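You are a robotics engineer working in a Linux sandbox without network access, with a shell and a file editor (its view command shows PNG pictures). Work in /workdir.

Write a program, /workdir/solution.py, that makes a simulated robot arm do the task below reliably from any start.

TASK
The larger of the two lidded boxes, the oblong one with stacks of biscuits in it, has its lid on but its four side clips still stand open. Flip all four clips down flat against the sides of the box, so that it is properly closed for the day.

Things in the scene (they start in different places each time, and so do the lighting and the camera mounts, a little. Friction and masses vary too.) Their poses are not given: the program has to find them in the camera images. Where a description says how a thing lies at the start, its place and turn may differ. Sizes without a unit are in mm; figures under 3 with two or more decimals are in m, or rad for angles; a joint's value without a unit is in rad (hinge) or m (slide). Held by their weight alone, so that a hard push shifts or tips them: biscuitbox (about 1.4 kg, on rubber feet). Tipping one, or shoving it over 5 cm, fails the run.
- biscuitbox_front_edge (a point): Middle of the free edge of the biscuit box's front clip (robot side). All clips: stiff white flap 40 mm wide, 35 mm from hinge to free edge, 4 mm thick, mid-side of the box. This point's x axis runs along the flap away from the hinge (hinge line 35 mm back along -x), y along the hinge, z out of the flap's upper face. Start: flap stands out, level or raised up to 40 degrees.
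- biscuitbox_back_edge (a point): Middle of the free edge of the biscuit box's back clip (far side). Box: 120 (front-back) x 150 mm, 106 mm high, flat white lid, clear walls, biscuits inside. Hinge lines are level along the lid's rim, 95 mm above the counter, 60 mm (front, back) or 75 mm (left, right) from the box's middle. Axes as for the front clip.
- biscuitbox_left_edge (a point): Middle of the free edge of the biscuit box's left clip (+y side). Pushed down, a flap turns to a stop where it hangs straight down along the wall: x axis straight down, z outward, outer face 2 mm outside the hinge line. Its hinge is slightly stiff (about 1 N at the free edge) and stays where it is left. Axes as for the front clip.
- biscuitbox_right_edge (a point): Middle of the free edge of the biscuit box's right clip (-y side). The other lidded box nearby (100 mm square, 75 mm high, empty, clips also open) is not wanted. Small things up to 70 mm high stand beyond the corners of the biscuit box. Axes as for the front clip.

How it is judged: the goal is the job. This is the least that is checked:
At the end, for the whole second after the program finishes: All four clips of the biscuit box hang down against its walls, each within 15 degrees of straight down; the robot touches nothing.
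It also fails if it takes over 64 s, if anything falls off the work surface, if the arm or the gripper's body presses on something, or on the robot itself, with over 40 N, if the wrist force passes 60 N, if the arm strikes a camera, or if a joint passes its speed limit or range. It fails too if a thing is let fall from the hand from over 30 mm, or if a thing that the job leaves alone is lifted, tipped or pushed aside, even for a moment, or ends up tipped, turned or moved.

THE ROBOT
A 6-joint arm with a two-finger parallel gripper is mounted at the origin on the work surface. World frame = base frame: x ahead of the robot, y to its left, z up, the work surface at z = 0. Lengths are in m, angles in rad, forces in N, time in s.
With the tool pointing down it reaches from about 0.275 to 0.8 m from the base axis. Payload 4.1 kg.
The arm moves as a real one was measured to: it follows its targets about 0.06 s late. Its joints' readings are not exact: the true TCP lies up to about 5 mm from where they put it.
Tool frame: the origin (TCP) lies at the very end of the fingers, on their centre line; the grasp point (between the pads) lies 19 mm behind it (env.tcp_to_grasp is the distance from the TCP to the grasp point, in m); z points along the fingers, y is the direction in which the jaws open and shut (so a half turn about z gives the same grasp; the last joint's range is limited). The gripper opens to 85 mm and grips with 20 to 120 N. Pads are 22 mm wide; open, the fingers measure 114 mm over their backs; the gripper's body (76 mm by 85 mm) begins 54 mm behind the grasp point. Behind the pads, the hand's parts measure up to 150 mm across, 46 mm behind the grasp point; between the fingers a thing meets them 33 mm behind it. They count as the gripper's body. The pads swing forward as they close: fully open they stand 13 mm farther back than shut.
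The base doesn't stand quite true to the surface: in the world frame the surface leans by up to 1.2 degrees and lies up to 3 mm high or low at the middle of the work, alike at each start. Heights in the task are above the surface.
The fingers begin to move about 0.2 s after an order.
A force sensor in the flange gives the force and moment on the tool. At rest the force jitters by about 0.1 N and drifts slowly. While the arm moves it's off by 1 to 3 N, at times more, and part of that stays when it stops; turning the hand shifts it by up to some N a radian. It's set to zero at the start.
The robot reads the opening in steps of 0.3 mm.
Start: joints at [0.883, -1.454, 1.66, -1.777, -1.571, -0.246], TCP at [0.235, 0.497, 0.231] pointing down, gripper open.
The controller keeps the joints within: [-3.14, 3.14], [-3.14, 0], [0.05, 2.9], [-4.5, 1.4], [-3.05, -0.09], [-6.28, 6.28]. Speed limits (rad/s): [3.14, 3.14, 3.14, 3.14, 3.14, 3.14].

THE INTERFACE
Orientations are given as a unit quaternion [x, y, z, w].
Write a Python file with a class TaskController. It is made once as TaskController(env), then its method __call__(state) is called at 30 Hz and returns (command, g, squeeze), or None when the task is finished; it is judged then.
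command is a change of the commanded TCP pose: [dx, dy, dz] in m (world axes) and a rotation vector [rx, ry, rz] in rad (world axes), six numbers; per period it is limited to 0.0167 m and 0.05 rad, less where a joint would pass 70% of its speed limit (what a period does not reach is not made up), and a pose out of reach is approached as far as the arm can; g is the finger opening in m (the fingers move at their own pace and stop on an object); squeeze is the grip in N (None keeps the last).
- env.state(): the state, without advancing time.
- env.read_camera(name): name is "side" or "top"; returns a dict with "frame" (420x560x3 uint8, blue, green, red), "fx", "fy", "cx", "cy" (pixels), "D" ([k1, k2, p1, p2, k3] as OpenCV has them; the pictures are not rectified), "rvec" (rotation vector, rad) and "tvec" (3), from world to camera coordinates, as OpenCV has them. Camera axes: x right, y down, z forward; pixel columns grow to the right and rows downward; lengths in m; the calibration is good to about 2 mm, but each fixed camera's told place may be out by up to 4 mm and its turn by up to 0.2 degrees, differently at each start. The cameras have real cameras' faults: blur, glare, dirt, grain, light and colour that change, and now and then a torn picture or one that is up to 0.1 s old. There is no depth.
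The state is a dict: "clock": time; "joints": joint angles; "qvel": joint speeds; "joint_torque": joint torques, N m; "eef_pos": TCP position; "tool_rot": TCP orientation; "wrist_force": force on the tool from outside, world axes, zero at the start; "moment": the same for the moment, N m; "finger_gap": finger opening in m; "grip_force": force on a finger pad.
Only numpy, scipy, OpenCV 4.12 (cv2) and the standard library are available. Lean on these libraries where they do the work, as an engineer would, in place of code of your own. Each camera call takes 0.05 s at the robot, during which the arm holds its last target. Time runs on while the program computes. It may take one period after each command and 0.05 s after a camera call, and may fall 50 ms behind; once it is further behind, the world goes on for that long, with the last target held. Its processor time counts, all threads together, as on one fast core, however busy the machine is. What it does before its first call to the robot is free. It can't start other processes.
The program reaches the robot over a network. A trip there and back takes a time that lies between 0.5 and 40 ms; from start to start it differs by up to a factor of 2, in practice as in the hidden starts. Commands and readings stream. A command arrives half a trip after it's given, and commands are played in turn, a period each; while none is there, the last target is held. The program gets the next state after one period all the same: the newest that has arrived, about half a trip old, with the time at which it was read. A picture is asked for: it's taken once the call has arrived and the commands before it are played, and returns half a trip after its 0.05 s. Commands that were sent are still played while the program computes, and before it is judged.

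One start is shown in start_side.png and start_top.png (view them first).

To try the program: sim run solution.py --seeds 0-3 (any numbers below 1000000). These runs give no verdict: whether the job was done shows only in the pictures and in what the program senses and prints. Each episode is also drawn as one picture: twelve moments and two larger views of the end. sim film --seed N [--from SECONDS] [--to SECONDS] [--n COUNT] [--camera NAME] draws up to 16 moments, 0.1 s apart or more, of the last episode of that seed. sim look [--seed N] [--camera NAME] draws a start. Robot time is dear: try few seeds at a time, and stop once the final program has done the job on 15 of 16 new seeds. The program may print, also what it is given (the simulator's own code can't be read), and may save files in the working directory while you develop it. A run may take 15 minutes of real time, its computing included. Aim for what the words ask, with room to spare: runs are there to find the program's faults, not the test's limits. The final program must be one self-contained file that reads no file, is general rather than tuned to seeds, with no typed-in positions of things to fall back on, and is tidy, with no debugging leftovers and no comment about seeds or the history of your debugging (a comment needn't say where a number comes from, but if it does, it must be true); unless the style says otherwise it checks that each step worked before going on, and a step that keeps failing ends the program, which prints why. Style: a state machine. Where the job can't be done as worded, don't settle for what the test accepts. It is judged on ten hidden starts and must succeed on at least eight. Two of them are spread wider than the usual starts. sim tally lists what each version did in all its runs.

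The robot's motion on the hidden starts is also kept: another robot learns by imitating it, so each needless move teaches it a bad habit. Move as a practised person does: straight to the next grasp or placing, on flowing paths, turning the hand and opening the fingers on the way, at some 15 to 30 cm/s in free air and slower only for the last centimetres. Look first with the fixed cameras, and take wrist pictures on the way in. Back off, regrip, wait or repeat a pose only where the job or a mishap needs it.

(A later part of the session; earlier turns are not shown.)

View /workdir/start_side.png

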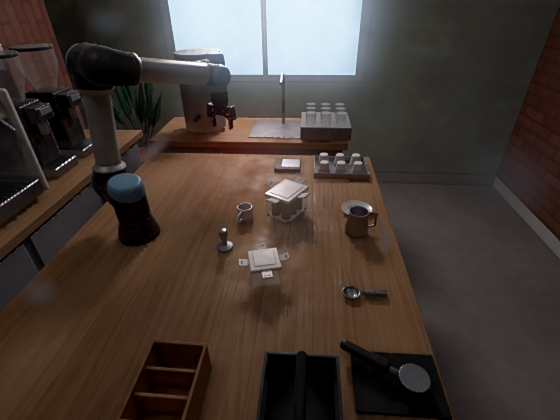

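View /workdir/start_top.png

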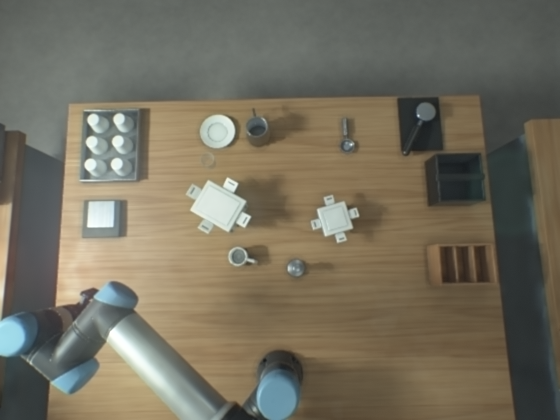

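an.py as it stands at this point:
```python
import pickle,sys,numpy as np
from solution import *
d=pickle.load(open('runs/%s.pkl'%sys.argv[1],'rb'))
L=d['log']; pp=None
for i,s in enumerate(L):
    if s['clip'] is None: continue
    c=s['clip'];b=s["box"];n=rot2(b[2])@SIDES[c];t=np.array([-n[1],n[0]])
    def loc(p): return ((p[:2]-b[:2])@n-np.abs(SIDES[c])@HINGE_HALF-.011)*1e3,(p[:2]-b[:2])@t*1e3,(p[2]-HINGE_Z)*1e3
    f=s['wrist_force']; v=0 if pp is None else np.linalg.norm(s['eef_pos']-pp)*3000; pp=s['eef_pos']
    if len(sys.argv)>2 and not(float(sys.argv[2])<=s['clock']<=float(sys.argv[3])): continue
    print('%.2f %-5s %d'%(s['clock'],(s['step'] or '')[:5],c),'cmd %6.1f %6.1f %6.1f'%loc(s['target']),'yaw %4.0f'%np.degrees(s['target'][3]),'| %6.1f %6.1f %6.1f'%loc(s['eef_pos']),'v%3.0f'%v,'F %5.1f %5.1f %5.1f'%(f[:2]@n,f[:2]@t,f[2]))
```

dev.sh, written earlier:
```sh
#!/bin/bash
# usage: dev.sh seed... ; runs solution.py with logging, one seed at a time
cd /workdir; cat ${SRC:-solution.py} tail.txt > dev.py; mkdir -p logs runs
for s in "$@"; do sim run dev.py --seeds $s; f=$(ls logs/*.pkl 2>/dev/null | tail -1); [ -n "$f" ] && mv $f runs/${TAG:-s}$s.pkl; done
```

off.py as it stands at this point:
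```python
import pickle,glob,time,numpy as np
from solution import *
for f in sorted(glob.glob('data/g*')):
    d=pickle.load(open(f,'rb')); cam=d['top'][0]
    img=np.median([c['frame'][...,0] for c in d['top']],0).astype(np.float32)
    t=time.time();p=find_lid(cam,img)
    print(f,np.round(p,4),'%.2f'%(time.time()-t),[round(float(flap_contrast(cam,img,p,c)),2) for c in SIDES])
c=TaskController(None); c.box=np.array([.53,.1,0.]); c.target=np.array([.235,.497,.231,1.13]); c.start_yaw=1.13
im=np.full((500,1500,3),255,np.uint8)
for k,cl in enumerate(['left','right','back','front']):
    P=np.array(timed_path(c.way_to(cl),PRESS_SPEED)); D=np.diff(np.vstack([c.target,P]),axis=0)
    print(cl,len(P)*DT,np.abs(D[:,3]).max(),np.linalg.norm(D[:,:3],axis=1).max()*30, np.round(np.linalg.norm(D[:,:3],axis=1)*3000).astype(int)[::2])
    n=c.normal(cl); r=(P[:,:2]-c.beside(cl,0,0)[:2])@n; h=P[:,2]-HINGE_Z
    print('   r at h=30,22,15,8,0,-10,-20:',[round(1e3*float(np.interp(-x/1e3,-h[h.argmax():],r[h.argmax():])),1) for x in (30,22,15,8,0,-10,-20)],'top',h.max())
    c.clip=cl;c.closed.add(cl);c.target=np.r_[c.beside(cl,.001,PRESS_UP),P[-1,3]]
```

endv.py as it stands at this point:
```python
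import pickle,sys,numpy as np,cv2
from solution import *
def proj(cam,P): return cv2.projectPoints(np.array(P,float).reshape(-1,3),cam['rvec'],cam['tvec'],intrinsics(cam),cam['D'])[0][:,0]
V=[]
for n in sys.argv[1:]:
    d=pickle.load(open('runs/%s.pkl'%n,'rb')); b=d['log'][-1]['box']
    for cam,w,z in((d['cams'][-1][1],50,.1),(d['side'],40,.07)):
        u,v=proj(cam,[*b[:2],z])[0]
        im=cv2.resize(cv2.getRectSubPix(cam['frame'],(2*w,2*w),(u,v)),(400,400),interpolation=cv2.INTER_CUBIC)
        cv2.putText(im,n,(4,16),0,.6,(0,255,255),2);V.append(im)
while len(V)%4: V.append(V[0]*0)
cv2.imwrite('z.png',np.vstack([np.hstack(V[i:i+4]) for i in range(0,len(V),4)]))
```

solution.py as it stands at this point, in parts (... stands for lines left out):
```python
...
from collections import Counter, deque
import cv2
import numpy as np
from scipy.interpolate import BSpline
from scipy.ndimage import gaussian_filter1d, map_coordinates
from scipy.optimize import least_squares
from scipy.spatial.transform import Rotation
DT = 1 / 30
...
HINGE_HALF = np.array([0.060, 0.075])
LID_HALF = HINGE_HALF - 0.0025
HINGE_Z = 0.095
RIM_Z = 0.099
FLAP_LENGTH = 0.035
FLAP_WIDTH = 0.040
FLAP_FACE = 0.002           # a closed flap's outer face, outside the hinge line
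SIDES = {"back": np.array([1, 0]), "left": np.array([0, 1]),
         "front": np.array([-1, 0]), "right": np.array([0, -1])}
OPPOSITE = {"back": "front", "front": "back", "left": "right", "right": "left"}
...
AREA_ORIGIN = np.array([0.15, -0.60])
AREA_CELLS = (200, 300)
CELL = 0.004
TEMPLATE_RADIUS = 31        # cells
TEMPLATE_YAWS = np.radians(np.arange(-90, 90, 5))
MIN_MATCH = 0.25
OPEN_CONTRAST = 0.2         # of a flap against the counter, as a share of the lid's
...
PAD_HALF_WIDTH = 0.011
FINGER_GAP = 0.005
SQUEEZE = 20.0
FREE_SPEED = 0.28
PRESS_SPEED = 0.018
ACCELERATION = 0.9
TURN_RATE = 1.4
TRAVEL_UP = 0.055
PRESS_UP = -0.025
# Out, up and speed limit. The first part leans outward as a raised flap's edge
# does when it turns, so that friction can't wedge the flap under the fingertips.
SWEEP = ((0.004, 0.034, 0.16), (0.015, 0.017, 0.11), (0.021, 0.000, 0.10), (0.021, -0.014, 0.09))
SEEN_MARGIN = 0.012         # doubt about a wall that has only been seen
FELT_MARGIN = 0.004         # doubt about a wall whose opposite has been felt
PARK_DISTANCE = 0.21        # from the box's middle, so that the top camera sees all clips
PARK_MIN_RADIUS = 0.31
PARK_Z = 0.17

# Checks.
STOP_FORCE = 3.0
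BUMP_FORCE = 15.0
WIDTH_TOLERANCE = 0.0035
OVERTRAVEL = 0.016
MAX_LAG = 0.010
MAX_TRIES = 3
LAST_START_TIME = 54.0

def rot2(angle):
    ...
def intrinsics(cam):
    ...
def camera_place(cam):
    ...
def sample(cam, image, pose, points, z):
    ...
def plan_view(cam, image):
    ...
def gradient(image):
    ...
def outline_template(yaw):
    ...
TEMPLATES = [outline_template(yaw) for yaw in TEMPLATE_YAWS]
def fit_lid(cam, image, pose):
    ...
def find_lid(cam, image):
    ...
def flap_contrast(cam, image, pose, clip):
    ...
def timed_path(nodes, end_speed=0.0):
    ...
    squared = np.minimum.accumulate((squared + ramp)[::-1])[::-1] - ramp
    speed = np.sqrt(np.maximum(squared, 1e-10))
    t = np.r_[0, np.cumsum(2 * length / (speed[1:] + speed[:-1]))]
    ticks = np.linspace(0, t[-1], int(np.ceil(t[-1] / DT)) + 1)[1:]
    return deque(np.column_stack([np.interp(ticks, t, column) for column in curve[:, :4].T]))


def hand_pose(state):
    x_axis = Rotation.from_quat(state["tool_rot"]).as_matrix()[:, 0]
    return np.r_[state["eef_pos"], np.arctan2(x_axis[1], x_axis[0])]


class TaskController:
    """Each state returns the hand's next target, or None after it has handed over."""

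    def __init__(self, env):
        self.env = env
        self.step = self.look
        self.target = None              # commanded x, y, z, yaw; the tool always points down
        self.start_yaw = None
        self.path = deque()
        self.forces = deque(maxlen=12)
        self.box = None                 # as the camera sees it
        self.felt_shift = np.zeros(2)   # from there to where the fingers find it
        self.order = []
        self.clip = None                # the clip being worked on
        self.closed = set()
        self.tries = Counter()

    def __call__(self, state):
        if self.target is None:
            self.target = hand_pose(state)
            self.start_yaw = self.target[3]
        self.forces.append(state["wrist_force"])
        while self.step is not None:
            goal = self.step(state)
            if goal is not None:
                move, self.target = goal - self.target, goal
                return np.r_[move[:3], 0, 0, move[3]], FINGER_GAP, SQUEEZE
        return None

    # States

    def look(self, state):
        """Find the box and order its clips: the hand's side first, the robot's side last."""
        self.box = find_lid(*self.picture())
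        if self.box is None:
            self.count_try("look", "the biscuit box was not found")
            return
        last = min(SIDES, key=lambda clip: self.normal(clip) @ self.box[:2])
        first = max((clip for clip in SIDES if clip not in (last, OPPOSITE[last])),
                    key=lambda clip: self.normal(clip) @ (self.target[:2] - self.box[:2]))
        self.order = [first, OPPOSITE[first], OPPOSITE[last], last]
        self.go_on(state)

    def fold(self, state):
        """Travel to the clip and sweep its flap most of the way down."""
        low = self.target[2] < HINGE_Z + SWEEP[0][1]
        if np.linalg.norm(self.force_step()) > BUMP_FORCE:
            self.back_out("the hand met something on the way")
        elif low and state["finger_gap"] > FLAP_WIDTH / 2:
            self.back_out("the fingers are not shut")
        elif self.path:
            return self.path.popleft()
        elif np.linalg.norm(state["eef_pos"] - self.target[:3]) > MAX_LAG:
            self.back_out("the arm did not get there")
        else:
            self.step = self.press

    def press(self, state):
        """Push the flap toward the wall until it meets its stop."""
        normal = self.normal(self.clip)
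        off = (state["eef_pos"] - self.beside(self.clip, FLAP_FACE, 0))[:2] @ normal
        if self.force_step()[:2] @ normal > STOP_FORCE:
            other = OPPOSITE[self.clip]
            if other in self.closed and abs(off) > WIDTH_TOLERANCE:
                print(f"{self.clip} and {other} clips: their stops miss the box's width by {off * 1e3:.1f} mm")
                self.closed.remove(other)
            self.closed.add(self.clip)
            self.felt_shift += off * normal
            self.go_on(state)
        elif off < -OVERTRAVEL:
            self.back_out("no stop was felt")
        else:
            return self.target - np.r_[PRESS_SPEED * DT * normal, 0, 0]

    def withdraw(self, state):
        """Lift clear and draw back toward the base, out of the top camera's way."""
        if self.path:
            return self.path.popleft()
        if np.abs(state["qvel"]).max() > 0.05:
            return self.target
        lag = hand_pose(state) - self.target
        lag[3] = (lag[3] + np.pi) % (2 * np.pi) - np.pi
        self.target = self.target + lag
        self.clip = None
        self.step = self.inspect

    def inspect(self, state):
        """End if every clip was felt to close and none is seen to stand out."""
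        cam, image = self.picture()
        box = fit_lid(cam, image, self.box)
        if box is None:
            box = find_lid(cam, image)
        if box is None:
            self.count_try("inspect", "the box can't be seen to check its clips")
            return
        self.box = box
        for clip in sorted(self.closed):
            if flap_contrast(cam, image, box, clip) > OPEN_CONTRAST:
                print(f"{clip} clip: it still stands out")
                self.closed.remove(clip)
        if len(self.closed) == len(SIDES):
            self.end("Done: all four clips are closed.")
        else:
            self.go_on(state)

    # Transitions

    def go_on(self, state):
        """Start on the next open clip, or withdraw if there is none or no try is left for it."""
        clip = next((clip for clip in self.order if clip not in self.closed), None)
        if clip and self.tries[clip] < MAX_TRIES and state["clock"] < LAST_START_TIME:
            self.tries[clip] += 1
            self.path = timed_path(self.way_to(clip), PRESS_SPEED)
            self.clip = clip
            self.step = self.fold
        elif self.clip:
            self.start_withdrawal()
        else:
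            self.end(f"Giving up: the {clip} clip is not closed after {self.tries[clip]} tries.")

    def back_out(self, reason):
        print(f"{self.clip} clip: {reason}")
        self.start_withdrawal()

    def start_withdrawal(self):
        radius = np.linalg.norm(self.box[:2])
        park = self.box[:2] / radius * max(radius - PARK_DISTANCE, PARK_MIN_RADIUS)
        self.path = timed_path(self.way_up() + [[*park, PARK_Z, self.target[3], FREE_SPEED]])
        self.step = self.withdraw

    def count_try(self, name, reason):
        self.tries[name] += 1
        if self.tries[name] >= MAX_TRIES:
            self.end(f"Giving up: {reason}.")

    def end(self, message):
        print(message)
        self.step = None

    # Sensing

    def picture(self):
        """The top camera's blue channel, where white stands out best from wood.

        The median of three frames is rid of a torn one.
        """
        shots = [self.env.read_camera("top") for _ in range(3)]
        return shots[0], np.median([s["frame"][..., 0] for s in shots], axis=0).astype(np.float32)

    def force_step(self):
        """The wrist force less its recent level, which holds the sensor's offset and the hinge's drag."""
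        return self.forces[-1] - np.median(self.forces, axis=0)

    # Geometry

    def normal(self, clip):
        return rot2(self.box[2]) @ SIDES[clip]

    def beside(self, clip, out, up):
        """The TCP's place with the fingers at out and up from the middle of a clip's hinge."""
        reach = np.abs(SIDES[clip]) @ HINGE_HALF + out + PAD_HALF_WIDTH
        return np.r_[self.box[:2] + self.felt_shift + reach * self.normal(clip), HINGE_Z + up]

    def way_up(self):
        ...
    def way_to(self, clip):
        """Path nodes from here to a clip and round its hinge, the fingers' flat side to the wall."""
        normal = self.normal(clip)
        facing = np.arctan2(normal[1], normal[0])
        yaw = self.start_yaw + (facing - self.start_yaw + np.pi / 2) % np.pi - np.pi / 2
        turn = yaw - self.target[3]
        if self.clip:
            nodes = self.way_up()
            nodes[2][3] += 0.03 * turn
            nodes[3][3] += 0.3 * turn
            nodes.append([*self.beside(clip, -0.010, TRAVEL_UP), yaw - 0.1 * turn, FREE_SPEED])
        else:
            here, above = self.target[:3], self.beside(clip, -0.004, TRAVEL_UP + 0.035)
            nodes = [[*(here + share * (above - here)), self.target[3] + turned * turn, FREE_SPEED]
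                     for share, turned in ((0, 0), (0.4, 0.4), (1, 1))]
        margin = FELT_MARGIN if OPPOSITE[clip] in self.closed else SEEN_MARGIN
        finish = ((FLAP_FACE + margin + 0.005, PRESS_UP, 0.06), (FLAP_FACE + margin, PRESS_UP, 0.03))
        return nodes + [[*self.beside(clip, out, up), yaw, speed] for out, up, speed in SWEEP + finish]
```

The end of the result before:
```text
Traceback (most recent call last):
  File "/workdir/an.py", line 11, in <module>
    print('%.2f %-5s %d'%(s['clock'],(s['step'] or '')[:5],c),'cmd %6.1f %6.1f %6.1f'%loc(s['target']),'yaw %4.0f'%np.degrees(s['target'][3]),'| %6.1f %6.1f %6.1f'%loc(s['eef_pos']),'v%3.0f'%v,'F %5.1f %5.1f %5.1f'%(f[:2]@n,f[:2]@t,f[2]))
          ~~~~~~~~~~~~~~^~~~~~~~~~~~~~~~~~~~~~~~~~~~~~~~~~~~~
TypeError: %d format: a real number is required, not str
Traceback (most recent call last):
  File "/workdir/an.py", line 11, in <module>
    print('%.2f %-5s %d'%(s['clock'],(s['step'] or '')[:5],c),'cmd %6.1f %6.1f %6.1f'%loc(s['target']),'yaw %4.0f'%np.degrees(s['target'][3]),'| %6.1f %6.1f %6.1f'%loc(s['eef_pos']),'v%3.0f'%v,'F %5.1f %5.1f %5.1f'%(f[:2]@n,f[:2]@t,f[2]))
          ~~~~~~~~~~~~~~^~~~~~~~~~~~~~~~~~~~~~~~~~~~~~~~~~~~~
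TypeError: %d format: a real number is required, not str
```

```bash
cd /workdir; sed -i "s/%-5s %d'/%-5s %s'/" an.py; python3 an.py s1 2.1 5.3;echo; python3 an.py s1 7.3 9.6
```

```text
2.12 fold  left cmd  133.1   44.9   95.2 yaw   92 |  157.1   52.8   98.4 v 27 F   1.9  -1.3  -0.4
2.15 fold  left cmd  124.7   42.1   94.1 yaw   93 |  148.6   50.0   97.3 v 27 F   3.4  -2.1  -0.6
2.18 fold  left cmd  116.4   39.3   92.9 yaw   93 |  140.2   47.2   96.2 v 27 F   2.5  -2.4  -0.6
2.22 fold  left cmd  108.1   36.6   91.6 yaw   94 |  131.8   44.4   95.1 v 27 F   1.6  -2.8  -0.6
2.25 fold  left cmd   99.9   33.8   90.2 yaw   94 |  123.4   41.6   93.9 v 27 F   2.7  -3.6  -0.5
2.28 fold  left cmd   91.7   31.1   88.8 yaw   95 |  115.1   38.9   92.7 v 27 F   2.4  -2.7   0.9
2.32 fold  left cmd   83.6   28.4   87.3 yaw   95 |  106.9   36.1   91.4 v 26 F   2.4  -2.7   0.6
2.35 fold  left cmd   75.6   25.7   85.8 yaw   96 |   98.6   33.4   90.1 v 26 F   2.4  -2.6   0.3
2.38 fold  left cmd   67.7   23.1   84.1 yaw   96 |   90.5   30.6   88.6 v 26 F   2.9  -2.4   0.3
2.42 fold  left cmd   59.9   20.5   82.2 yaw   97 |   82.4   27.9   87.1 v 26 F   1.2  -1.7   1.2
2.45 fold  left cmd   52.2   17.9   80.2 yaw   97 |   74.4   25.3   85.5 v 26 F   1.3  -1.9   0.2
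2.48 fold  left cmd   44.7   15.3   78.1 yaw   97 |   66.5   22.6   83.8 v 26 F   2.4  -2.5  -0.3
2.52 fold  left cmd   37.3   12.8   75.7 yaw   98 |   58.7   20.0   81.9 v 25 F   2.4  -1.8   1.6
2.55 fold  left cmd   30.2   10.3   73.1 yaw   98 |   51.1   17.4   79.9 v 25 F   2.6  -2.3  -0.3
2.58 fold  left cmd   23.4    8.0   70.1 yaw   99 |   43.6   14.8   77.7 v 25 F   3.1  -2.6   0.1
2.62 fold  left cmd   17.1    5.7   66.7 yaw   99 |   36.2   12.3   75.3 v 24 F   2.2  -3.3   1.7
2.65 fold  left cmd   11.9    3.9   63.1 yaw  100 |   29.2    9.9   72.6 v 24 F   2.2  -2.6   1.5
2.68 fold  left cmd    8.0    2.4   59.4 yaw  100 |   22.4    7.5   69.6 v 23 F   0.8  -2.4   1.1
2.72 fold  left cmd    5.4    1.3   55.7 yaw  100 |   16.4    5.4   66.2 v 22 F   0.8  -2.8   0.5
2.75 fold  left cmd    3.9    0.6   52.0 yaw  100 |   11.4    3.7   62.5 v 19 F   0.6  -3.1   1.1
2.78 fold  left cmd    3.4    0.2   48.1 yaw  100 |    7.7    2.3   58.8 v 16 F   1.9  -2.7   1.4
2.82 fold  left cmd    3.8    0.0   43.6 yaw  100 |    5.2    1.3   55.1 v 14 F   0.9  -2.1   0.9
2.85 fold  left cmd    5.1    0.0   38.3 yaw  100 |    3.8    0.6   51.2 v 12 F   0.9  -2.9   0.9
2.88 fold  left cmd    6.7    0.0   33.2 yaw  100 |    3.4    0.2   47.2 v 12 F   1.6  -1.7   1.2
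2.92 fold  left cmd    8.4    0.0   28.6 yaw  100 |    3.9   -0.1   42.6 v 14 F   1.0  -1.8   0.4
2.95 fold  left cmd   10.3   -0.0   24.5 yaw  100 |    5.1   -0.1   37.6 v 15 F   1.7  -1.1   0.5
2.98 fold  left cmd   12.3    0.0   20.7 yaw  100 |    6.8   -0.0   32.6 v 16 F   2.1  -1.5  -0.5
3.02 fold  left cmd   14.1   -0.0   17.1 yaw  100 |    8.6    0.0   28.0 v 15 F   2.0  -2.6  -0.1
3.05 fold  left cmd   15.7   -0.0   13.7 yaw  100 |   10.6    0.1   23.8 v 14 F   1.5  -2.4  -0.6
3.08 fold  left cmd   17.1   -0.0   10.3 yaw  100 |   12.5    0.1   20.0 v 13 F   2.1  -1.8  -0.6
3.12 fold  left cmd   18.3   -0.0    7.0 yaw  100 |   14.3    0.1   16.5 v 12 F   2.1  -3.1   0.1
3.15 fold  left cmd   19.3   -0.0    3.7 yaw  100 |   15.9    0.0   13.1 v 11 F   2.8  -2.8   0.4
3.18 fold  left cmd   20.0    0.0    0.5 yaw  100 |   17.3    0.0    9.8 v 11 F   2.5  -2.2   0.2
3.22 fold  left cmd   20.5   -0.0   -2.8 yaw  100 |   18.4    0.0    6.5 v 10 F   2.6  -2.9   0.1
3.25 fold  left cmd   20.8   -0.0   -6.0 yaw  100 |   19.3   -0.0    3.2 v 10 F   1.8  -3.3   0.2
3.28 fold  left cmd   20.8    0.0   -9.1 yaw  100 |   20.0   -0.1    0.0 v 10 F   1.9  -2.6   1.1
3.32 fold  left cmd   20.7   -0.0  -12.1 yaw  100 |   20.4   -0.1   -3.2 v 10 F   2.0  -1.7   1.3
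3.35 fold  left cmd   20.4   -0.0  -14.9 yaw  100 |   20.7   -0.1   -6.3 v 10 F   2.1  -1.2   1.0
3.38 fold  left cmd   20.1   -0.0  -17.6 yaw  100 |   20.8   -0.1   -9.5 v  9 F   1.9  -1.8   1.0
3.42 fold  left cmd   19.5    0.0  -20.0 yaw  100 |   20.6   -0.0  -12.4 v  9 F   2.8  -3.1   1.8
3.45 fold  left cmd   18.7    0.0  -22.1 yaw  100 |   20.4   -0.0  -15.2 v  8 F   3.0  -2.2   1.7
3.48 fold  left cmd   17.6    0.0  -23.6 yaw  100 |   20.0   -0.0  -17.9 v  8 F   2.9  -3.1   0.5
3.52 fold  left cmd   16.3    0.0  -24.5 yaw  100 |   19.4    0.0  -20.2 v  7 F   4.0  -2.0   0.2
3.55 fold  left cmd   15.0    0.0  -24.9 yaw  100 |   18.6    0.0  -22.2 v  6 F   4.1  -3.3  -0.3
3.58 fold  left cmd   14.0   -0.0  -25.0 yaw  100 |   17.5    0.1  -23.6 v  5 F   3.8  -2.5  -0.9
3.62 press left cmd   13.4   -0.0  -25.0 yaw  100 |   16.3    0.1  -24.6 v  5 F   5.3  -3.6  -2.4
3.65 fold  right cmd -185.9   -0.0  -24.8 yaw  100 | -187.4   -0.2  -25.2 v  3 F  -7.5   2.9  -4.3
3.68 fold  right cmd -187.2   -0.0  -24.1 yaw  100 | -186.6   -0.2  -25.4 v  2 F  -6.7   3.3  -3.8
3.72 fold  right cmd -188.9   -0.0  -22.3 yaw  100 | -186.3   -0.2  -25.3 v  1 F  -5.9   3.0  -3.6
3.75 fold  right cmd -190.8    0.0  -19.4 yaw  100 | -186.8   -0.2  -25.0 v  2 F  -3.9   3.5  -3.8
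3.78 fold  right cmd -192.4   -0.0  -15.2 yaw  100 | -187.8   -0.3  -24.0 v  4 F  -2.2   2.4  -1.5
3.82 fold  right cmd -193.7   -0.0   -9.8 yaw  100 | -189.3   -0.3  -22.0 v  8 F  -2.4   3.1  -2.4
3.85 fold  right cmd -194.7   -0.0   -3.4 yaw  100 | -191.0   -0.3  -18.8 v 11 F  -2.7   2.7  -2.1
3.88 fold  right cmd -195.3   -0.0    4.0 yaw  100 | -192.6   -0.3  -14.5 v 14 F  -2.2   2.2  -1.4
3.92 fold  right cmd -195.6    0.0   11.9 yaw  100 | -193.9   -0.3   -9.1 v 17 F  -3.3   1.6  -2.4
3.95 fold  right cmd -195.2    0.0   18.7 yaw  100 | -194.8   -0.3   -2.5 v 20 F  -2.5   0.9  -3.2
3.98 fold  right cmd -194.0   -0.0   24.5 yaw  100 | -195.4   -0.2    4.9 v 22 F  -3.5   1.4  -1.0
4.02 fold  right cmd -192.1    0.0   29.4 yaw  100 | -195.4   -0.0   12.4 v 23 F  -3.6   1.8  -0.2
4.05 fold  right cmd -189.3   -0.0   33.6 yaw  100 | -194.8    0.1   19.3 v 21 F  -4.0   2.4   0.9
4.08 fold  right cmd -185.6   -0.0   37.4 yaw  100 | -193.5    0.2   25.2 v 18 F  -3.6   2.4   0.2
4.12 fold  right cmd -180.7   -0.0   40.9 yaw  100 | -191.5    0.3   30.2 v 16 F  -2.8   2.9   1.1
4.15 fold  right cmd -174.5    0.0   44.0 yaw  100 | -188.6    0.2   34.4 v 15 F  -3.3   2.4   0.7
4.18 fold  right cmd -167.0   -0.0   46.6 yaw  100 | -184.7    0.2   38.2 v 16 F  -3.3   2.1   0.2
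4.22 fold  right cmd -158.4   -0.0   48.7 yaw  100 | -179.6    0.2   41.6 v 18 F  -3.3   1.8  -0.2
4.25 fold  right cmd -149.2   -0.0   50.4 yaw  100 | -173.2    0.2   44.6 v 21 F  -3.1   1.7  -0.1
4.28 fold  right cmd -140.0   -0.0   51.5 yaw  100 | -165.7    0.2   47.1 v 24 F  -4.4   2.1  -0.0
4.32 fold  right cmd -130.7   -0.0   52.4 yaw  100 | -157.1    0.2   49.1 v 26 F  -2.6   2.9   0.2
4.35 fold  right cmd -121.4   -0.0   53.0 yaw  100 | -148.0    0.2   50.7 v 28 F  -2.9   2.2   0.8
4.38 fold  right cmd -112.1   -0.0   53.4 yaw  100 | -138.7    0.2   51.8 v 28 F  -3.5   2.4   0.9
4.42 fold  right cmd -102.9    0.0   53.7 yaw  100 | -129.3    0.2   52.7 v 28 F  -1.6   2.3   0.5
4.45 fold  right cmd  -93.7    0.0   53.7 yaw  100 | -120.0    0.2   53.2 v 28 F  -2.0   1.8   0.7
4.48 fold  right cmd  -84.6   -0.0   53.6 yaw  100 | -110.8    0.1   53.6 v 28 F  -2.8   2.5   0.5
4.52 fold  right cmd  -75.5   -0.0   53.4 yaw  100 | -101.5    0.1   53.8 v 28 F  -2.9   3.0   0.5
4.55 fold  right cmd  -66.5   -0.0   52.9 yaw  100 |  -92.3    0.1   53.8 v 28 F  -2.9   3.9   1.1
4.58 fold  right cmd  -57.7   -0.0   52.3 yaw  100 |  -83.2    0.1   53.7 v 27 F  -1.8   2.2   1.3
4.62 fold  right cmd  -49.0    0.0   51.4 yaw  100 |  -74.1    0.1   53.4 v 27 F  -2.2   2.5   0.4
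4.65 fold  right cmd  -40.5   -0.0   50.3 yaw  100 |  -65.1    0.1   52.9 v 27 F  -1.2   3.0   0.6
4.68 fold  right cmd  -32.6    0.0   48.7 yaw  100 |  -56.3    0.1   52.2 v 27 F  -1.7   2.5  -0.5
4.72 fold  right cmd  -25.7   -0.0   46.7 yaw  100 |  -47.6    0.1   51.3 v 26 F  -1.9   2.7   0.4
4.75 fold  right cmd  -20.1   -0.0   44.4 yaw  100 |  -39.3    0.1   50.1 v 25 F  -2.1   3.1   1.5
4.78 fold  right cmd  -15.8   -0.0   41.6 yaw  100 |  -31.6    0.1   48.4 v 24 F  -1.0   2.5  -0.1
4.82 fold  right cmd  -12.4   -0.0   38.3 yaw  100 |  -25.0    0.1   46.4 v 21 F  -1.3   2.5   0.3
4.85 fold  right cmd   -9.3   -0.0   33.8 yaw  100 |  -19.5    0.0   43.9 v 18 F  -0.7   3.1   1.2
4.88 fold  right cmd   -6.5   -0.0   29.4 yaw  100 |  -15.2    0.0   41.0 v 16 F  -1.0   2.2   0.9
4.92 fold  right cmd   -3.9   -0.0   25.4 yaw  100 |  -11.6    0.1   37.5 v 15 F  -2.1   1.9   0.2
4.95 fold  right cmd   -1.7    0.0   21.6 yaw  100 |   -8.6    0.1   33.3 v 15 F  -1.0   1.9  -0.1
4.98 fold  right cmd    0.3   -0.0   18.0 yaw  100 |   -5.9   -0.0   29.0 v 15 F  -0.8   1.1   1.0
5.02 fold  right cmd    1.9   -0.0   14.6 yaw  100 |   -3.5   -0.1   24.8 v 14 F  -1.8   2.3   1.0
5.05 fold  right cmd    3.4   -0.0   11.2 yaw  100 |   -1.4   -0.1   21.0 v 13 F  -2.4   1.3   0.1
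5.08 fold  right cmd    4.6   -0.0    7.8 yaw  100 |    0.5   -0.1   17.4 v 12 F  -3.1   1.8   0.1
5.12 fold  right cmd    5.6   -0.0    4.5 yaw  100 |    2.2   -0.1   13.9 v 12 F  -2.3   2.6   0.8
5.15 fold  right cmd    6.4   -0.0    1.3 yaw  100 |    3.6   -0.1   10.6 v 11 F  -1.2   2.0   6.0
5.18 withd right cmd    6.9   -0.0    1.4 yaw  100 |    5.0    0.1    7.6 v 10 F  -5.3  -2.5  30.6
5.22 withd right cmd    8.3   -0.0    1.9 yaw  100 |    6.6    0.7    5.6 v  8 F  -4.5  -0.5  33.9
5.25 withd right cmd   10.3   -0.0    3.4 yaw  100 |    7.6    0.8    4.1 v  6 F   2.9   4.2   8.1
5.28 withd right cmd   12.4   -0.0    6.1 yaw  100 |    8.1    0.5    2.9 v  4 F  -4.2   5.2  10.2

7.30 fold  left cmd    0.6  134.3   79.5 yaw  100 |   -1.0  159.9   77.7 v 23 F   1.1  -0.3  -1.2
7.33 fold  left cmd    1.2  125.1   80.1 yaw  100 |   -0.5  151.5   78.3 v 25 F   2.1  -0.8   0.4
7.37 fold  left cmd    1.8  115.9   80.6 yaw  100 |    0.1  142.5   79.0 v 27 F   1.8  -0.9   1.2
7.40 fold  left cmd    2.5  106.7   81.1 yaw  100 |    0.7  133.3   79.6 v 28 F   1.8  -1.9  -0.1
7.43 fold  left cmd    3.1   97.5   81.5 yaw  100 |    1.4  124.0   80.1 v 28 F   2.6  -2.2   0.1
7.47 fold  left cmd    3.8   88.3   81.8 yaw  100 |    2.0  114.8   80.6 v 28 F   1.3  -2.5   1.2
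7.50 fold  left cmd    4.4   79.2   82.0 yaw  100 |    2.7  105.6   81.1 v 28 F   1.9  -1.9   1.2
7.53 fold  left cmd    5.1   70.0   82.1 yaw  100 |    3.3   96.4   81.5 v 28 F   2.0  -1.7  -0.9
7.57 fold  left cmd    5.9   61.0   81.9 yaw  100 |    4.0   87.2   81.8 v 28 F   2.1  -1.1  -0.1
7.60 fold  left cmd    6.6   52.0   81.6 yaw  100 |    4.7   78.0   81.9 v 28 F   2.5  -2.0  -0.5
7.63 fold  left cmd    7.4   43.2   80.8 yaw  100 |    5.4   68.9   82.0 v 27 F   1.9  -2.2   0.3
7.67 fold  left cmd    8.2   34.5   79.6 yaw  100 |    6.1   59.9   81.8 v 27 F   0.7  -1.7   0.3
7.70 fold  left cmd    9.1   26.4   77.8 yaw  100 |    6.8   50.9   81.3 v 27 F   1.4  -1.9   0.9
7.73 fold  left cmd   10.0   19.5   75.3 yaw  100 |    7.6   42.1   80.5 v 27 F   1.8  -2.0   1.9
7.77 fold  left cmd   10.9   13.9   72.4 yaw  100 |    8.5   33.5   79.2 v 26 F   1.4  -2.8   2.1
7.80 fold  left cmd   11.7    9.4   69.0 yaw  100 |    9.3   25.8   77.3 v 24 F   2.0  -2.4   2.3
7.83 fold  left cmd   12.6    5.9   65.1 yaw  100 |   10.2   19.1   74.8 v 22 F   3.1  -2.5   1.4
7.87 fold  left cmd   13.5    3.3   60.7 yaw  100 |   11.1   13.6   71.7 v 19 F   2.3  -3.2   0.3
7.90 fold  left cmd   14.6    1.4   55.7 yaw  100 |   12.0    9.2   68.2 v 17 F   2.2  -2.9   0.9
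7.93 fold  left cmd   15.8    0.3   49.7 yaw  100 |   12.9    5.8   64.2 v 16 F   1.4  -3.1   1.6
7.97 fold  left cmd   17.1    0.0   43.7 yaw  100 |   13.9    3.3   59.6 v 16 F   1.7  -4.3   1.4
8.00 fold  left cmd   18.5   -0.0   38.1 yaw  100 |   14.9    1.5   54.4 v 17 F   2.6  -3.0   1.7
8.03 fold  left cmd   20.1   -0.0   33.1 yaw  100 |   16.1    0.5   48.6 v 18 F   3.0  -2.3   0.7
8.07 fold  left cmd   21.9   -0.0   28.5 yaw  100 |   17.5    0.2   42.8 v 18 F   3.9  -1.8  -0.0
8.10 fold  left cmd   23.8   -0.0   24.3 yaw  100 |   19.0    0.2   37.2 v 17 F   2.0  -1.8   0.3
8.13 fold  left cmd   25.7   -0.0   20.6 yaw  100 |   20.7    0.3   32.1 v 16 F   2.4  -3.0  -0.2
8.17 fold  left cmd   27.6   -0.0   17.0 yaw  100 |   22.5    0.3   27.6 v 15 F   1.6  -2.8  -0.4
8.20 fold  left cmd   29.2   -0.0   13.6 yaw  100 |   24.3    0.3   23.5 v 14 F   3.3  -2.6  -0.9
8.23 fold  left cmd   30.5   -0.0   10.3 yaw  100 |   26.2    0.3   19.7 v 13 F   3.4  -2.1  -0.8
8.27 fold  left cmd   31.7   -0.0    6.9 yaw  100 |   28.0    0.3   16.2 v 12 F   2.3  -1.2  -0.3
8.30 fold  left cmd   32.7   -0.0    3.7 yaw  100 |   29.5    0.3   12.8 v 11 F   2.6  -1.8   1.0
8.33 fold  left cmd   33.4   -0.0    0.4 yaw  100 |   30.9    0.3    9.5 v 11 F   2.0  -2.4   0.3
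8.37 fold  left cmd   33.9   -0.0   -2.9 yaw  100 |   32.1    0.3    6.2 v 10 F   2.3  -1.3   1.2
8.40 fold  left cmd   34.2   -0.0   -6.0 yaw  100 |   33.0    0.2    3.0 v 10 F   2.6  -2.8   0.5
8.43 fold  left cmd   34.2   -0.0   -9.1 yaw  100 |   33.7    0.2   -0.3 v 10 F   2.9  -2.5  -0.4
8.47 fold  left cmd   34.1   -0.0  -12.1 yaw  100 |   34.2    0.2   -3.5 v 10 F   2.4  -2.1   0.2
8.50 fold  left cmd   33.8   -0.0  -15.0 yaw  100 |   34.4    0.2   -6.7 v 10 F   2.4  -2.7   0.3
8.53 fold  left cmd   33.5   -0.0  -17.6 yaw  100 |   34.4    0.3   -9.7 v  9 F   2.7  -1.5   0.1
8.57 fold  left cmd   32.9   -0.0  -20.0 yaw  100 |   34.2    0.3  -12.7 v  9 F   2.3  -2.0  -0.2
8.60 fold  left cmd   32.1   -0.0  -22.1 yaw  100 |   34.0    0.3  -15.5 v  8 F   3.6  -1.9  -0.3
8.63 fold  left cmd   31.0   -0.0  -23.6 yaw  100 |   33.6    0.3  -18.1 v  8 F   3.2  -1.9   0.4
8.67 fold  left cmd   29.6   -0.0  -24.5 yaw  100 |   33.0    0.3  -20.5 v  7 F   2.8  -1.7  -0.2
8.70 fold  left cmd   28.4   -0.0  -24.9 yaw  100 |   32.1    0.3  -22.4 v  6 F   2.5  -2.1  -0.5
8.73 fold  left cmd   27.4   -0.0  -25.0 yaw  100 |   31.0    0.3  -23.8 v  5 F   2.4  -2.8  -0.9
8.77 press left cmd   26.8   -0.0  -25.0 yaw  100 |   29.8    0.4  -24.8 v  5 F   2.5  -2.9  -0.4
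8.80 press left cmd   26.2   -0.0  -25.0 yaw  100 |   28.6    0.4  -25.2 v  4 F   2.5  -2.1  -0.5
8.83 press left cmd   25.6   -0.0  -25.0 yaw  100 |   27.6    0.3  -25.3 v  3 F   2.3  -1.9   0.5
8.87 press left cmd   25.0   -0.0  -25.0 yaw  100 |   26.9    0.3  -25.3 v  2 F   2.5  -1.6   0.8
8.90 press left cmd   24.4   -0.0  -25.0 yaw  100 |   26.3    0.3  -25.2 v  2 F   2.5  -1.9   0.6
8.93 press left cmd   23.8   -0.0  -25.0 yaw  100 |   25.7    0.3  -25.2 v  2 F   2.6  -1.6  -0.2
8.97 press left cmd   23.2   -0.0  -25.0 yaw  100 |   25.1    0.3  -25.2 v  2 F   2.5  -1.9  -0.0
9.00 press left cmd   22.6   -0.0  -25.0 yaw  100 |   24.5    0.2  -25.2 v  2 F   2.5  -2.0   0.0
9.03 press left cmd   22.0   -0.0  -25.0 yaw  100 |   23.9    0.2  -25.2 v  2 F   2.1  -2.4  -0.4
9.07 press left cmd   21.4   -0.0  -25.0 yaw  100 |   23.3    0.2  -25.2 v  2 F   2.7  -2.2  -0.2
9.10 press left cmd   20.8   -0.0  -25.0 yaw  100 |   22.7    0.2  -25.2 v  2 F   2.2  -2.1  -0.2
9.13 press left cmd   20.2   -0.0  -25.0 yaw  100 |   22.1    0.2  -25.2 v  2 F   2.2  -2.0   0.2
9.17 press left cmd   19.6   -0.0  -25.0 yaw  100 |   21.5    0.2  -25.2 v  2 F   1.8  -1.9   0.2
9.20 press left cmd   19.0   -0.0  -25.0 yaw  100 |   20.9    0.2  -25.2 v  2 F   2.4  -2.5   0.4
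9.23 press left cmd   18.4   -0.0  -25.0 yaw  100 |   20.3    0.2  -25.2 v  2 F   2.7  -2.6   0.5
9.27 press left cmd   17.8   -0.0  -25.0 yaw  100 |   19.7    0.2  -25.2 v  2 F   2.9  -2.5  -0.1
9.30 press left cmd   17.2   -0.0  -25.0 yaw  100 |   19.1    0.2  -25.2 v  2 F   3.2  -2.5   0.2
9.33 press left cmd   16.6   -0.0  -25.0 yaw  100 |   18.5    0.2  -25.2 v  2 F   3.0  -2.3   0.3
9.37 press left cmd   16.0   -0.0  -25.0 yaw  100 |   17.9    0.2  -25.2 v  2 F   2.4  -2.3   0.3
9.40 press left cmd   15.4   -0.0  -25.0 yaw  100 |   17.3    0.2  -25.2 v  2 F   2.9  -2.0  -0.5
9.43 press left cmd   14.8   -0.0  -25.0 yaw  100 |   16.7    0.2  -25.2 v  2 F   2.6  -2.3  -0.1
9.47 press left cmd   14.2   -0.0  -25.0 yaw  100 |   16.1    0.2  -25.2 v  2 F   2.5  -2.5  -0.2
9.50 press left cmd   13.6   -0.0  -25.0 yaw  100 |   15.5    0.2  -25.2 v  2 F   2.4  -2.5  -0.2
9.53 press left cmd   13.0   -0.0  -25.0 yaw  100 |   14.9    0.2  -25.2 v  2 F   4.1  -1.9  -0.2
9.57 fold  right cmd -185.5    0.0  -24.8 yaw  100 | -186.5   -0.3  -25.2 v  1 F  -5.8   2.8  -1.6
9.60 fold  right cmd -186.7    0.0  -24.1 yaw  100 | -186.1   -0.3  -25.4 v  1 F  -7.4   3.2  -2.8
```

```bash
cd /workdir; python3 - <<'E'
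s=open('solution.py').read()
def rep(a,b):
    global s
    assert s.count(a)==1,a
    s=s.replace(a,b)
rep('''PRESS_UP = -0.025
# Out, up and speed limit. The first part leans outward as a raised flap's edge
# does when it turns, so that friction can't wedge the flap under the fingertips.
SWEEP = ((0.004, 0.034, 0.16), (0.015, 0.017, 0.11), (0.021, 0.000, 0.10), (0.021, -0.014, 0.09))
SEEN_MARGIN = 0.012         # doubt about a wall that has only been seen
FELT_MARGIN = 0.004         # doubt about a wall whose opposite has been felt
''','''PRESS_UP = -0.027
# Out, up and speed limit. The fingertips move the way the flap turns, outward at
# first and at last down and in, so that friction can't wedge its free edge on them.
SWEEP = ((0.004, 0.034, 0.16), (0.014, 0.017, 0.11), (0.020, 0.002, 0.10), (0.019, -0.008, 0.07))
SEEN_MARGIN = 0.012         # doubt about a wall that has only been seen
FELT_MARGIN = 0.006         # doubt about a wall whose opposite has been felt
MAX_CORRECTION = 0.007      # a false stop must not steer the fingers onto the lid
''')
rep('''STOP_FORCE = 3.0
''','''STOP_FORCE = 3.0            # a sudden rise over the hinge's drag
SHOVE_FORCE = 6.0           # over the reading in free air, however slowly it came
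''')
rep('''        self.box = None                 # as the camera sees it
        self.felt_shift = np.zeros(2)   # from there to where the fingers find it
''','''        self.free_force = np.zeros(3)   # the sensor's reading just above the clip
        self.box = None                 # as the camera sees it
''')
rep('''        self.closed = set()
''','''        self.stops = {}                 # closed clip -> how much farther out it was felt than seen
''')
a=s.index('    def fold(self'); b=s.index('    def withdraw(self')
s=s[:a]+'''    def fold(self, state):
        """Travel to the clip and sweep its flap most of the way down."""
        up = state["eef_pos"][2] - HINGE_Z
        if up > SWEEP[1][1]:
            self.free_force = np.median(self.forces, axis=0)
        if np.linalg.norm(self.force_step()) > BUMP_FORCE:
            self.back_out("the hand met something on the way")
        elif self.target[2] < HINGE_Z + SWEEP[0][1] and state["finger_gap"] > FLAP_WIDTH / 2:
            self.back_out("the fingers are not shut")
        elif len(self.path) < 1 / DT and up < SWEEP[-1][1] and self.shoving():
            self.step = self.press
        elif self.path:
            return self.path.popleft()
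        elif np.linalg.norm(state["eef_pos"] - self.target[:3]) > MAX_LAG:
            self.back_out("the arm did not get there")
        else:
            self.step = self.press

    def press(self, state):
        """Push the flap down and in until it meets its stop."""
        normal = self.normal(self.clip)
        off = (state["eef_pos"][:2] - self.box[:2]) @ normal - tcp_reach(self.clip, FLAP_FACE)
        if self.force_step()[:2] @ normal > STOP_FORCE or self.shoving():
            other = OPPOSITE[self.clip]
            if other in self.stops and abs(off + self.stops[other]) > WIDTH_TOLERANCE:
                print(f"{other} clip: its stop and the {self.clip} one's don't fit the box's width")
                del self.stops[other]
            self.stops[self.clip] = off
            self.go_on(state)
        elif off < -OVERTRAVEL:
            self.back_out("no stop was felt")
        else:
            goal = self.target - PRESS_SPEED * DT * np.r_[normal, 1, 0]
            goal[2] = max(goal[2], HINGE_Z + PRESS_UP)
            return goal

'''+s[b:]
rep('''        for clip in sorted(self.closed):''','''        for clip in list(self.stops):''')
rep('''                self.closed.remove(clip)
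        if len(self.closed) ==''','''                del self.stops[clip]
        if len(self.stops) ==''')
rep("if clip not in self.closed), None)","if clip not in self.stops), None)")
rep('''        reach = np.abs(SIDES[clip]) @ HINGE_HALF + out + PAD_HALF_WIDTH
        return np.r_[self.box[:2] + self.felt_shift + reach * self.normal(clip), HINGE_Z + up]
''','''        return np.r_[self.felt_middle() + tcp_reach(clip, out) * self.normal(clip), HINGE_Z + up]
''')
rep('''    def beside(self''','''    def felt_middle(self):
        """The box's middle, corrected by the stops felt so far."""
        middle = self.box[:2].copy()
        for clip, off in self.stops.items():
            weight = 0.5 if OPPOSITE[clip] in self.stops else 1.0
            middle += weight * np.clip(off, -MAX_CORRECTION, MAX_CORRECTION) * self.normal(clip)
        return middle

    def beside(self''')
rep('''    # Geometry
''','''    def shoving(self):
        return (self.forces[-1] - self.free_force)[:2] @ self.normal(self.clip) > SHOVE_FORCE

    # Geometry
''')
rep('''def hand_pose(state):''','''def tcp_reach(clip, out):
    """From the box's middle to the TCP, with the fingers that far out from a clip's hinge."""
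    return np.abs(SIDES[clip]) @ HINGE_HALF + out + PAD_HALF_WIDTH


def hand_pose(state):''')
a=s.index('        margin = FELT_MARGIN')
s=s[:a]+'''        nodes += [[*self.beside(clip, out, up), yaw, speed] for out, up, speed in SWEEP]
        margin = FELT_MARGIN if OPPOSITE[clip] in self.stops else SEEN_MARGIN
        return nodes + [[*self.beside(clip, FLAP_FACE + margin, PRESS_UP + margin), yaw, 0.04]]
'''
rep("timed_path(self.way_to(clip), PRESS_SPEED)","timed_path(self.way_to(clip), np.sqrt(2) * PRESS_SPEED)")
open('solution.py','w').write(s)
t=open('tail.txt').read().replace("shift=s.felt_shift.copy()","stops=dict(s.stops), free=s.free_force.copy()")
open('tail.txt','w').write(t)
t=open('off.py').read().replace("c.closed.add(cl)","c.stops[cl]=0").replace("for f in sorted(glob.glob('data/g*')):","for f in []:")
open('off.py','w').write(t)
E
cat > st.py <<'E'
import pickle,sys,numpy as np
from solution import *
for nme in sys.argv[1:]:
    d=pickle.load(open('runs/%s.pkl'%nme,'rb'));L=d['log'];b=L[0]['box']
    out=[];noise=[];drag=[];bump=0
    for i in range(1,len(L)-2):
        p,s=L[i-1],L[i]
        if p['clip'] is None: continue
        n=rot2(b[2])@SIDES[p['clip']]
        if all(x['step']=='press' for x in L[i:i+2]): noise.append(s['fstep'][:2]@n); drag.append((s['wrist_force']-s['free'])[:2]@n)
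        if s['step']=='fold' and i>8 and L[i-8]['clip']==s['clip']: bump=max(bump,np.linalg.norm(s['fstep']))
        if p['clip'] in s['stops'] and p['clip'] not in p['stops']:
            base=s['wrist_force'][:2]@n-s['fstep'][:2]@n
            k=i-1
            while L[k]['step']=='press':k-=1
            out.append('%s %+.1f (%.1fN pk %.1f tot %.1f, %d)'%(p['clip'][0],s['stops'][p['clip']]*1e3,s['fstep'][:2]@n,max(x['wrist_force'][:2]@n for x in L[i:i+4])-base,max((x['wrist_force']-p['free'])[:2]@n for x in L[i:i+4]),i-k))
    e=L[-1]; sh=sum(.5*o*(rot2(b[2])@SIDES[c]) for c,o in e['stops'].items())
    cam=d['cams'][-1][1]; img=np.median([c[1]['frame'][...,0] for c in d['cams'][-3:]],0).astype(np.float32)
    print(nme,np.round(b[:2],3),'%.0f'%np.degrees(b[2]),'shift',np.round(sh*1e3,1),'moved',np.round((e['box']-b)*[1e3,1e3,57.3],1),'noise %.1f drag %.1f bump %.1f'%(max(noise),max(drag),bump))
    print('    ',' | '.join(out))
E
python3 off.py; ./dev.sh 1 6 7 11 | grep -v -e drawn -e '1 run' -e printed; python3 st.py s1 s6 s7 s11; python3 endv.py s1 s6 s7 s11
```

View /workdir/z.png

```text
left 2.533333333333333 0.0094450076950785 0.27898933989406816 [ 5  5 13 19 25 28 28 28 28 28 28 28 28 28 28 28 27 27 27 27 27 26 26 25
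 25 23 17 14 16 16 14 12 11 10  9  7  6  5]
   r at h=30,22,15,8,0,-10,-20: [7.5, 11.0, 14.4, 17.3, 19.0, 17.0, 14.0] top 0.13580948965159037
right 1.9666666666666666 6.661338147750939e-16 0.2796949509803358 [ 2  7 13 19 24 18 15 18 23 28 28 28 28 27 27 26 22 16 15 15 12 11 10  9
  8  7  6  5  5  3]
   r at h=30,22,15,8,0,-10,-20: [6.2, 10.9, 14.5, 17.3, 18.9, 16.0, 8.8] top 0.05371842343820207
back 1.9666666666666666 0.046018952692693293 0.2370163123888923 [ 1  7 13 19 24 18 14 12 12 13 14 14 15 15 15 16 16 15 15 13 15 15 12 11
 10  9  8  6  5  3]
   r at h=30,22,15,8,0,-10,-20: [6.2, 10.9, 14.4, 17.3, 19.0, 17.0, 14.0] top 0.053706438200502665
front 1.8666666666666667 0.0 0.2785900102920465 [ 2  7 13 19 25 19 16 17 22 28 28 28 27 27 25 19 14 16 13 12 11 10  8  7
  6  5  5  4]
   r at h=30,22,15,8,0,-10,-20: [6.2, 10.9, 14.5, 17.3, 18.9, 16.0, 8.8] top 0.05369435196129396
seed 1: ran (14.77 s, 0.09 s of it while the program computed)
  peaks (forces smoothed over 0.04 s; joint_speed as a share of its limit): {'wrist_N': 18.12, 'joint_speed': 0.53}
    Done: all four clips are closed.
seed 6: ran (13.38 s, 0.11 s of it while the program computed)
  peaks (forces smoothed over 0.04 s; joint_speed as a share of its limit): {'wrist_N': 16.34, 'joint_speed': 0.51}
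    Done: all four clips are closed.
seed 7: ran (14.27 s, 0.11 s of it while the program computed)
  peaks (forces smoothed over 0.04 s; joint_speed as a share of its limit): {'wrist_N': 16.87, 'joint_speed': 0.52}
    Done: all four clips are closed.
seed 11: ran (13.63 s, 0.11 s of it while the program computed)
  peaks (forces smoothed over 0.04 s; joint_speed as a share of its limit): {'wrist_N': 9.13, 'joint_speed': 0.53}
    Done: all four clips are closed.
s1 [ 0.544 -0.124] 10 shift [  1.1 -11.1] moved [-0.  -0.6  0.2] noise 2.0 drag 3.3 bump 3.6
     l -11.1 (7.3N pk 7.3 tot 9.5, 42) | r +11.2 (6.5N pk 9.4 tot 10.5, 7) | b -0.8 (7.4N pk 7.4 tot 8.7, 25) | f +1.1 (12.1N pk 12.8 tot 13.7, 13)
s6 [0.526 0.186] 13 shift [ 4.1 -2.2] moved [ 0.7  0.7 -0.1] noise 1.5 drag 2.3 bump 3.7
     l -2.9 (3.6N pk 5.5 tot 6.6, 28) | r +3.2 (6.3N pk 10.3 tot 11.2, 13) | b +3.3 (5.4N pk 7.3 tot 8.5, 18) | f -3.7 (12.7N pk 13.1 tot 14.7, 14)
s7 [ 0.538 -0.071] -10 shift [ 1.4 -2.7] moved [ 0.6 -0.3  0. ] noise 1.6 drag 2.9 bump 3.6
     l -2.3 (3.5N pk 6.3 tot 8.4, 27) | r +2.5 (5.7N pk 9.3 tot 9.7, 13) | b +1.6 (5.6N pk 7.3 tot 8.9, 21) | f -2.0 (11.4N pk 12.9 tot 12.7, 14)
s11 [0.52  0.229] -37 shift [ 5.8 -5. ] moved [-0.2 -0.8  0.3] noise 1.5 drag 2.4 bump 3.3
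     f -7.4 (4.5N pk 4.6 tot 6.8, 36) | b +7.9 (5.9N pk 8.6 tot 10.1, 12) | l -0.2 (5.2N pk 5.2 tot 6.1, 24) | r +0.8 (6.5N pk 7.0 tot 7.6, 12)
```

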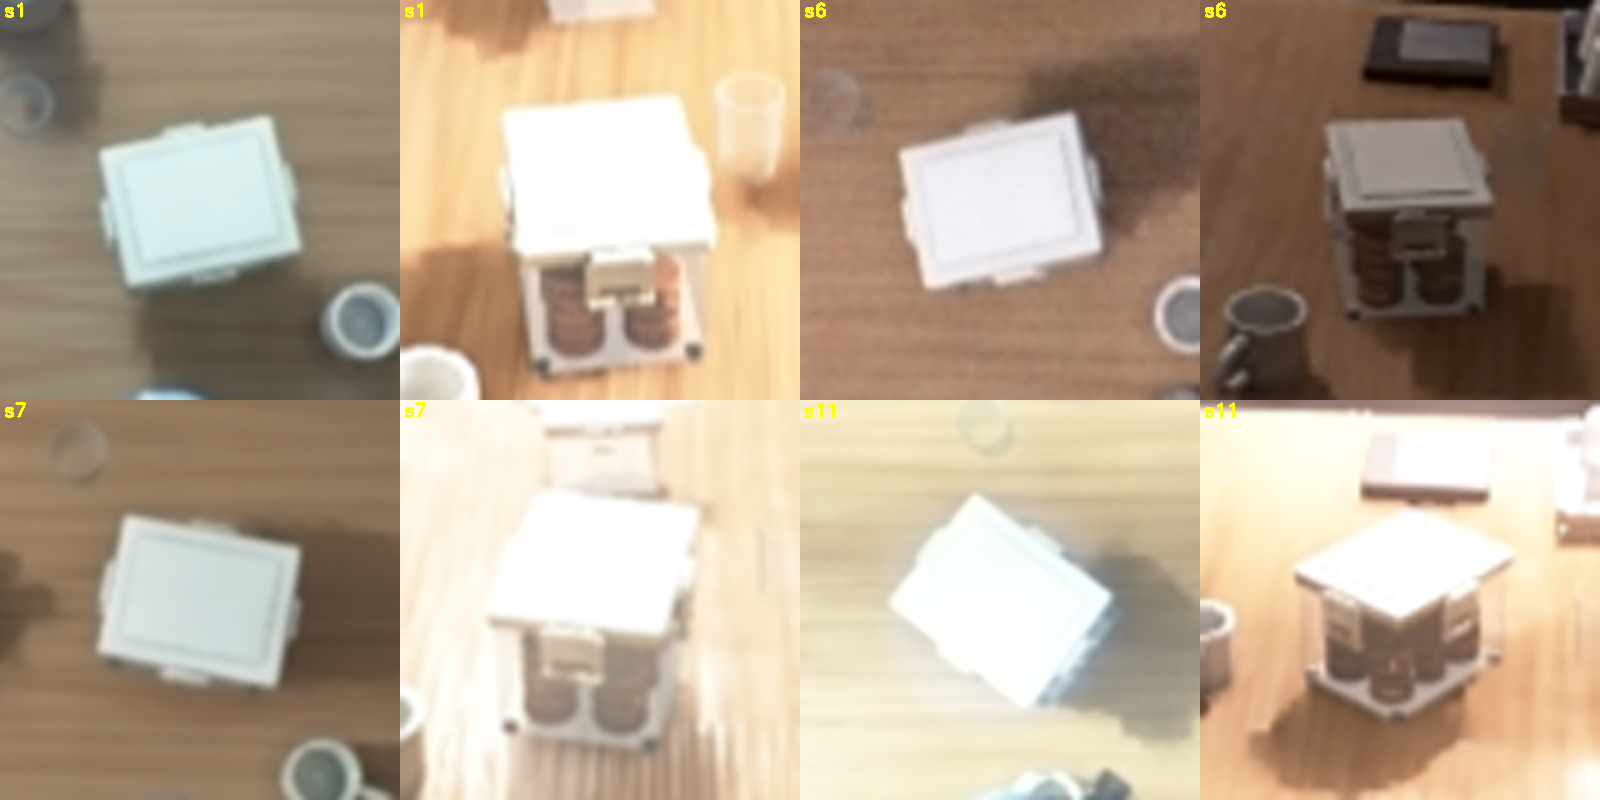

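```bash
cd /workdir; cat > fc.py <<'E'
import pickle,glob,numpy as np
from solution import *
def con(cam,im,pose,clip):
    normal=SIDES[clip];hinge=normal*HINGE_HALF
    fc=((camera_place(cam)[:2]-pose[:2])@rot2(pose[2])-hinge)@normal>0
    z=HINGE_Z-FLAP_LENGTH if fc else HINGE_Z
    out=np.linspace(.011,.017,4)[:,None,None]*normal
    along=np.array([-32,-29,-26,-16,-13,-10,10,13,16,26,29,32])[:,None]*1e-3*normal[::-1]
    st=sample(cam,im,pose,hinge+out+along,z).reshape(4,4,3).mean(axis=(0,2))
    lid=sample(cam,im,pose,.5*hinge+along,RIM_Z).mean()
    return min(st[1]-st[0],st[2]-st[3])/(lid-st[[0,3]].mean())
def go(n,cam,fr,p):
    B=fr[...,0].copy(); C=fr[...,0]/(fr.sum(2)+30)
    print(n,' '.join('%5.2f'%con(cam,B,p,c) for c in SIDES),'|',' '.join('%5.2f'%con(cam,C,p,c) for c in SIDES))
for f in sorted(glob.glob('data/g*')):
    d=pickle.load(open(f,'rb')); fr=np.median([c['frame'] for c in d['top']],0).astype(np.float32)
    go(f,d['top'][0],fr,find_lid(d['top'][0],fr[...,0].copy()))
for f in sorted(glob.glob('runs/*')):
    d=pickle.load(open(f,'rb')); fr=np.median([c[1]['frame'] for c in d['cams'][-3:]],0).astype(np.float32)
    go(f,d['cams'][-1][1],fr,d['log'][-1]['box'])
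E
python3 fc.py
cat > deg.py <<'E'
import pickle,glob,numpy as np,cv2
from solution import *
rng=np.random.default_rng(0)
Y,X=np.mgrid[:420,:560]
res={}
for f in sorted(glob.glob('data/g*')):
    d=pickle.load(open(f,'rb')); cam=d['top'][0]; im=np.median([c['frame'][...,0] for c in d['top']],0).astype(np.float32)
    p=find_lid(cam,im); u,v=cv2.projectPoints(np.r_[p[:2],.1][None],cam['rvec'],cam['tvec'],intrinsics(cam),cam['D'])[0].ravel()
    def blob(s,a,val):
        c=rng.uniform(-25,25,2); w=a*np.exp(-((X-u-c[0])**2+(Y-v-c[1])**2)/(2*s*s)); return im*(1-w)+val*w
    T={'gain1.3':im*1.3,'dark+noise':im*.3+rng.normal(0,5,im.shape),'blur2':cv2.GaussianBlur(im,(0,0),2),'noise15':im+rng.normal(0,15,im.shape),'glare':blob(30,.9,255),'dirt':blob(12,.9,60),'bigdirt':blob(22,.9,90)}
    for k,t in T.items():
        q=find_lid(cam,np.round(t.clip(0,255)).astype(np.float32))
        res.setdefault(k,[]).append('none' if q is None else '%.1f'%(np.linalg.norm(q[:2]-p[:2])*1e3))
for k in res: print(k,*res[k])
E
python3 deg.py
```

```text
data/g00.pkl  0.77  0.79  0.90  0.81 |  0.91  0.74  0.82  0.91
data/g01.pkl  0.88  0.76  0.53  0.87 |  0.81  0.90  0.64  0.54
data/g02.pkl  0.93  0.68  0.91  0.94 |  0.92  0.82  0.87  0.78
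data/g03.pkl  0.94  0.51  0.78  1.08 |  0.90  0.64  0.76  0.92
data/g04.pkl  0.88  0.91  0.47  0.87 |  0.84  0.85  0.55  0.92
data/g05.pkl  0.86  0.20  0.69  0.91 |  1.10  0.83  0.94  1.02
data/g06.pkl  0.97  0.73  0.71  0.67 |  0.91  0.82  0.63  0.63
data/g07.pkl  0.97  0.40  0.57  1.03 |  0.90  0.75  0.82  0.89
data/g08.pkl  0.77  0.60  0.45  0.85 |  0.87  0.81  0.68  0.58
data/g09.pkl  0.83 -0.05  0.80  0.80 |  0.87  0.46  0.67  0.88
data/g10.pkl  0.90  0.54  0.67  0.59 |  0.96  0.92  0.73  0.54
data/g11.pkl  0.80  0.61  0.80  0.86 |  0.82  0.99  0.79  0.72
runs/s0.pkl  0.01 -0.01  0.02 -0.00 |  0.05 -0.00  0.10  0.02
runs/s1.pkl -0.00 -0.05 -0.00 -0.07 |  0.04  0.01  0.01 -0.04
runs/s11.pkl  0.03 -0.10 -0.04  0.03 |  0.02 -0.02  0.03  0.68
runs/s4.pkl  0.02  0.01  0.02 -0.15 |  0.05  0.03  0.05 -0.19
runs/s5.pkl  0.03  0.01 -0.00 -0.19 |  0.07  0.09  0.01 -0.06
runs/s6.pkl  0.03 -0.00  0.03 -0.01 |  0.09 -0.02  0.07  0.05
runs/s7.pkl  0.01 -0.01 -0.02 -0.01 |  0.04  0.04  0.01  0.00
runs/s9.pkl -0.03 -0.02 -0.02 -0.08 |  0.04  0.01  0.01  0.03
gain1.3 0.1 0.2 0.2 0.4 0.1 0.2 0.1 0.3 0.2 0.0 0.2 none
dark+noise 0.4 0.4 0.2 0.6 0.1 0.2 none 0.3 0.0 0.3 0.4 0.3
blur2 0.5 0.6 0.4 0.6 0.3 0.6 1.1 0.4 0.4 0.6 0.7 0.4
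noise15 0.3 0.1 0.4 0.4 0.2 0.2 none 0.4 0.5 0.1 0.3 0.4
glare 0.0 0.1 0.1 0.1 0.1 0.0 0.5 0.1 0.0 0.1 0.1 0.1
dirt 0.2 0.1 0.0 0.1 0.2 0.1 0.1 0.1 0.1 0.2 0.1 0.1
bigdirt 0.1 0.0 0.0 0.0 0.0 0.0 0.5 0.1 0.1 0.1 0.0 0.1
```

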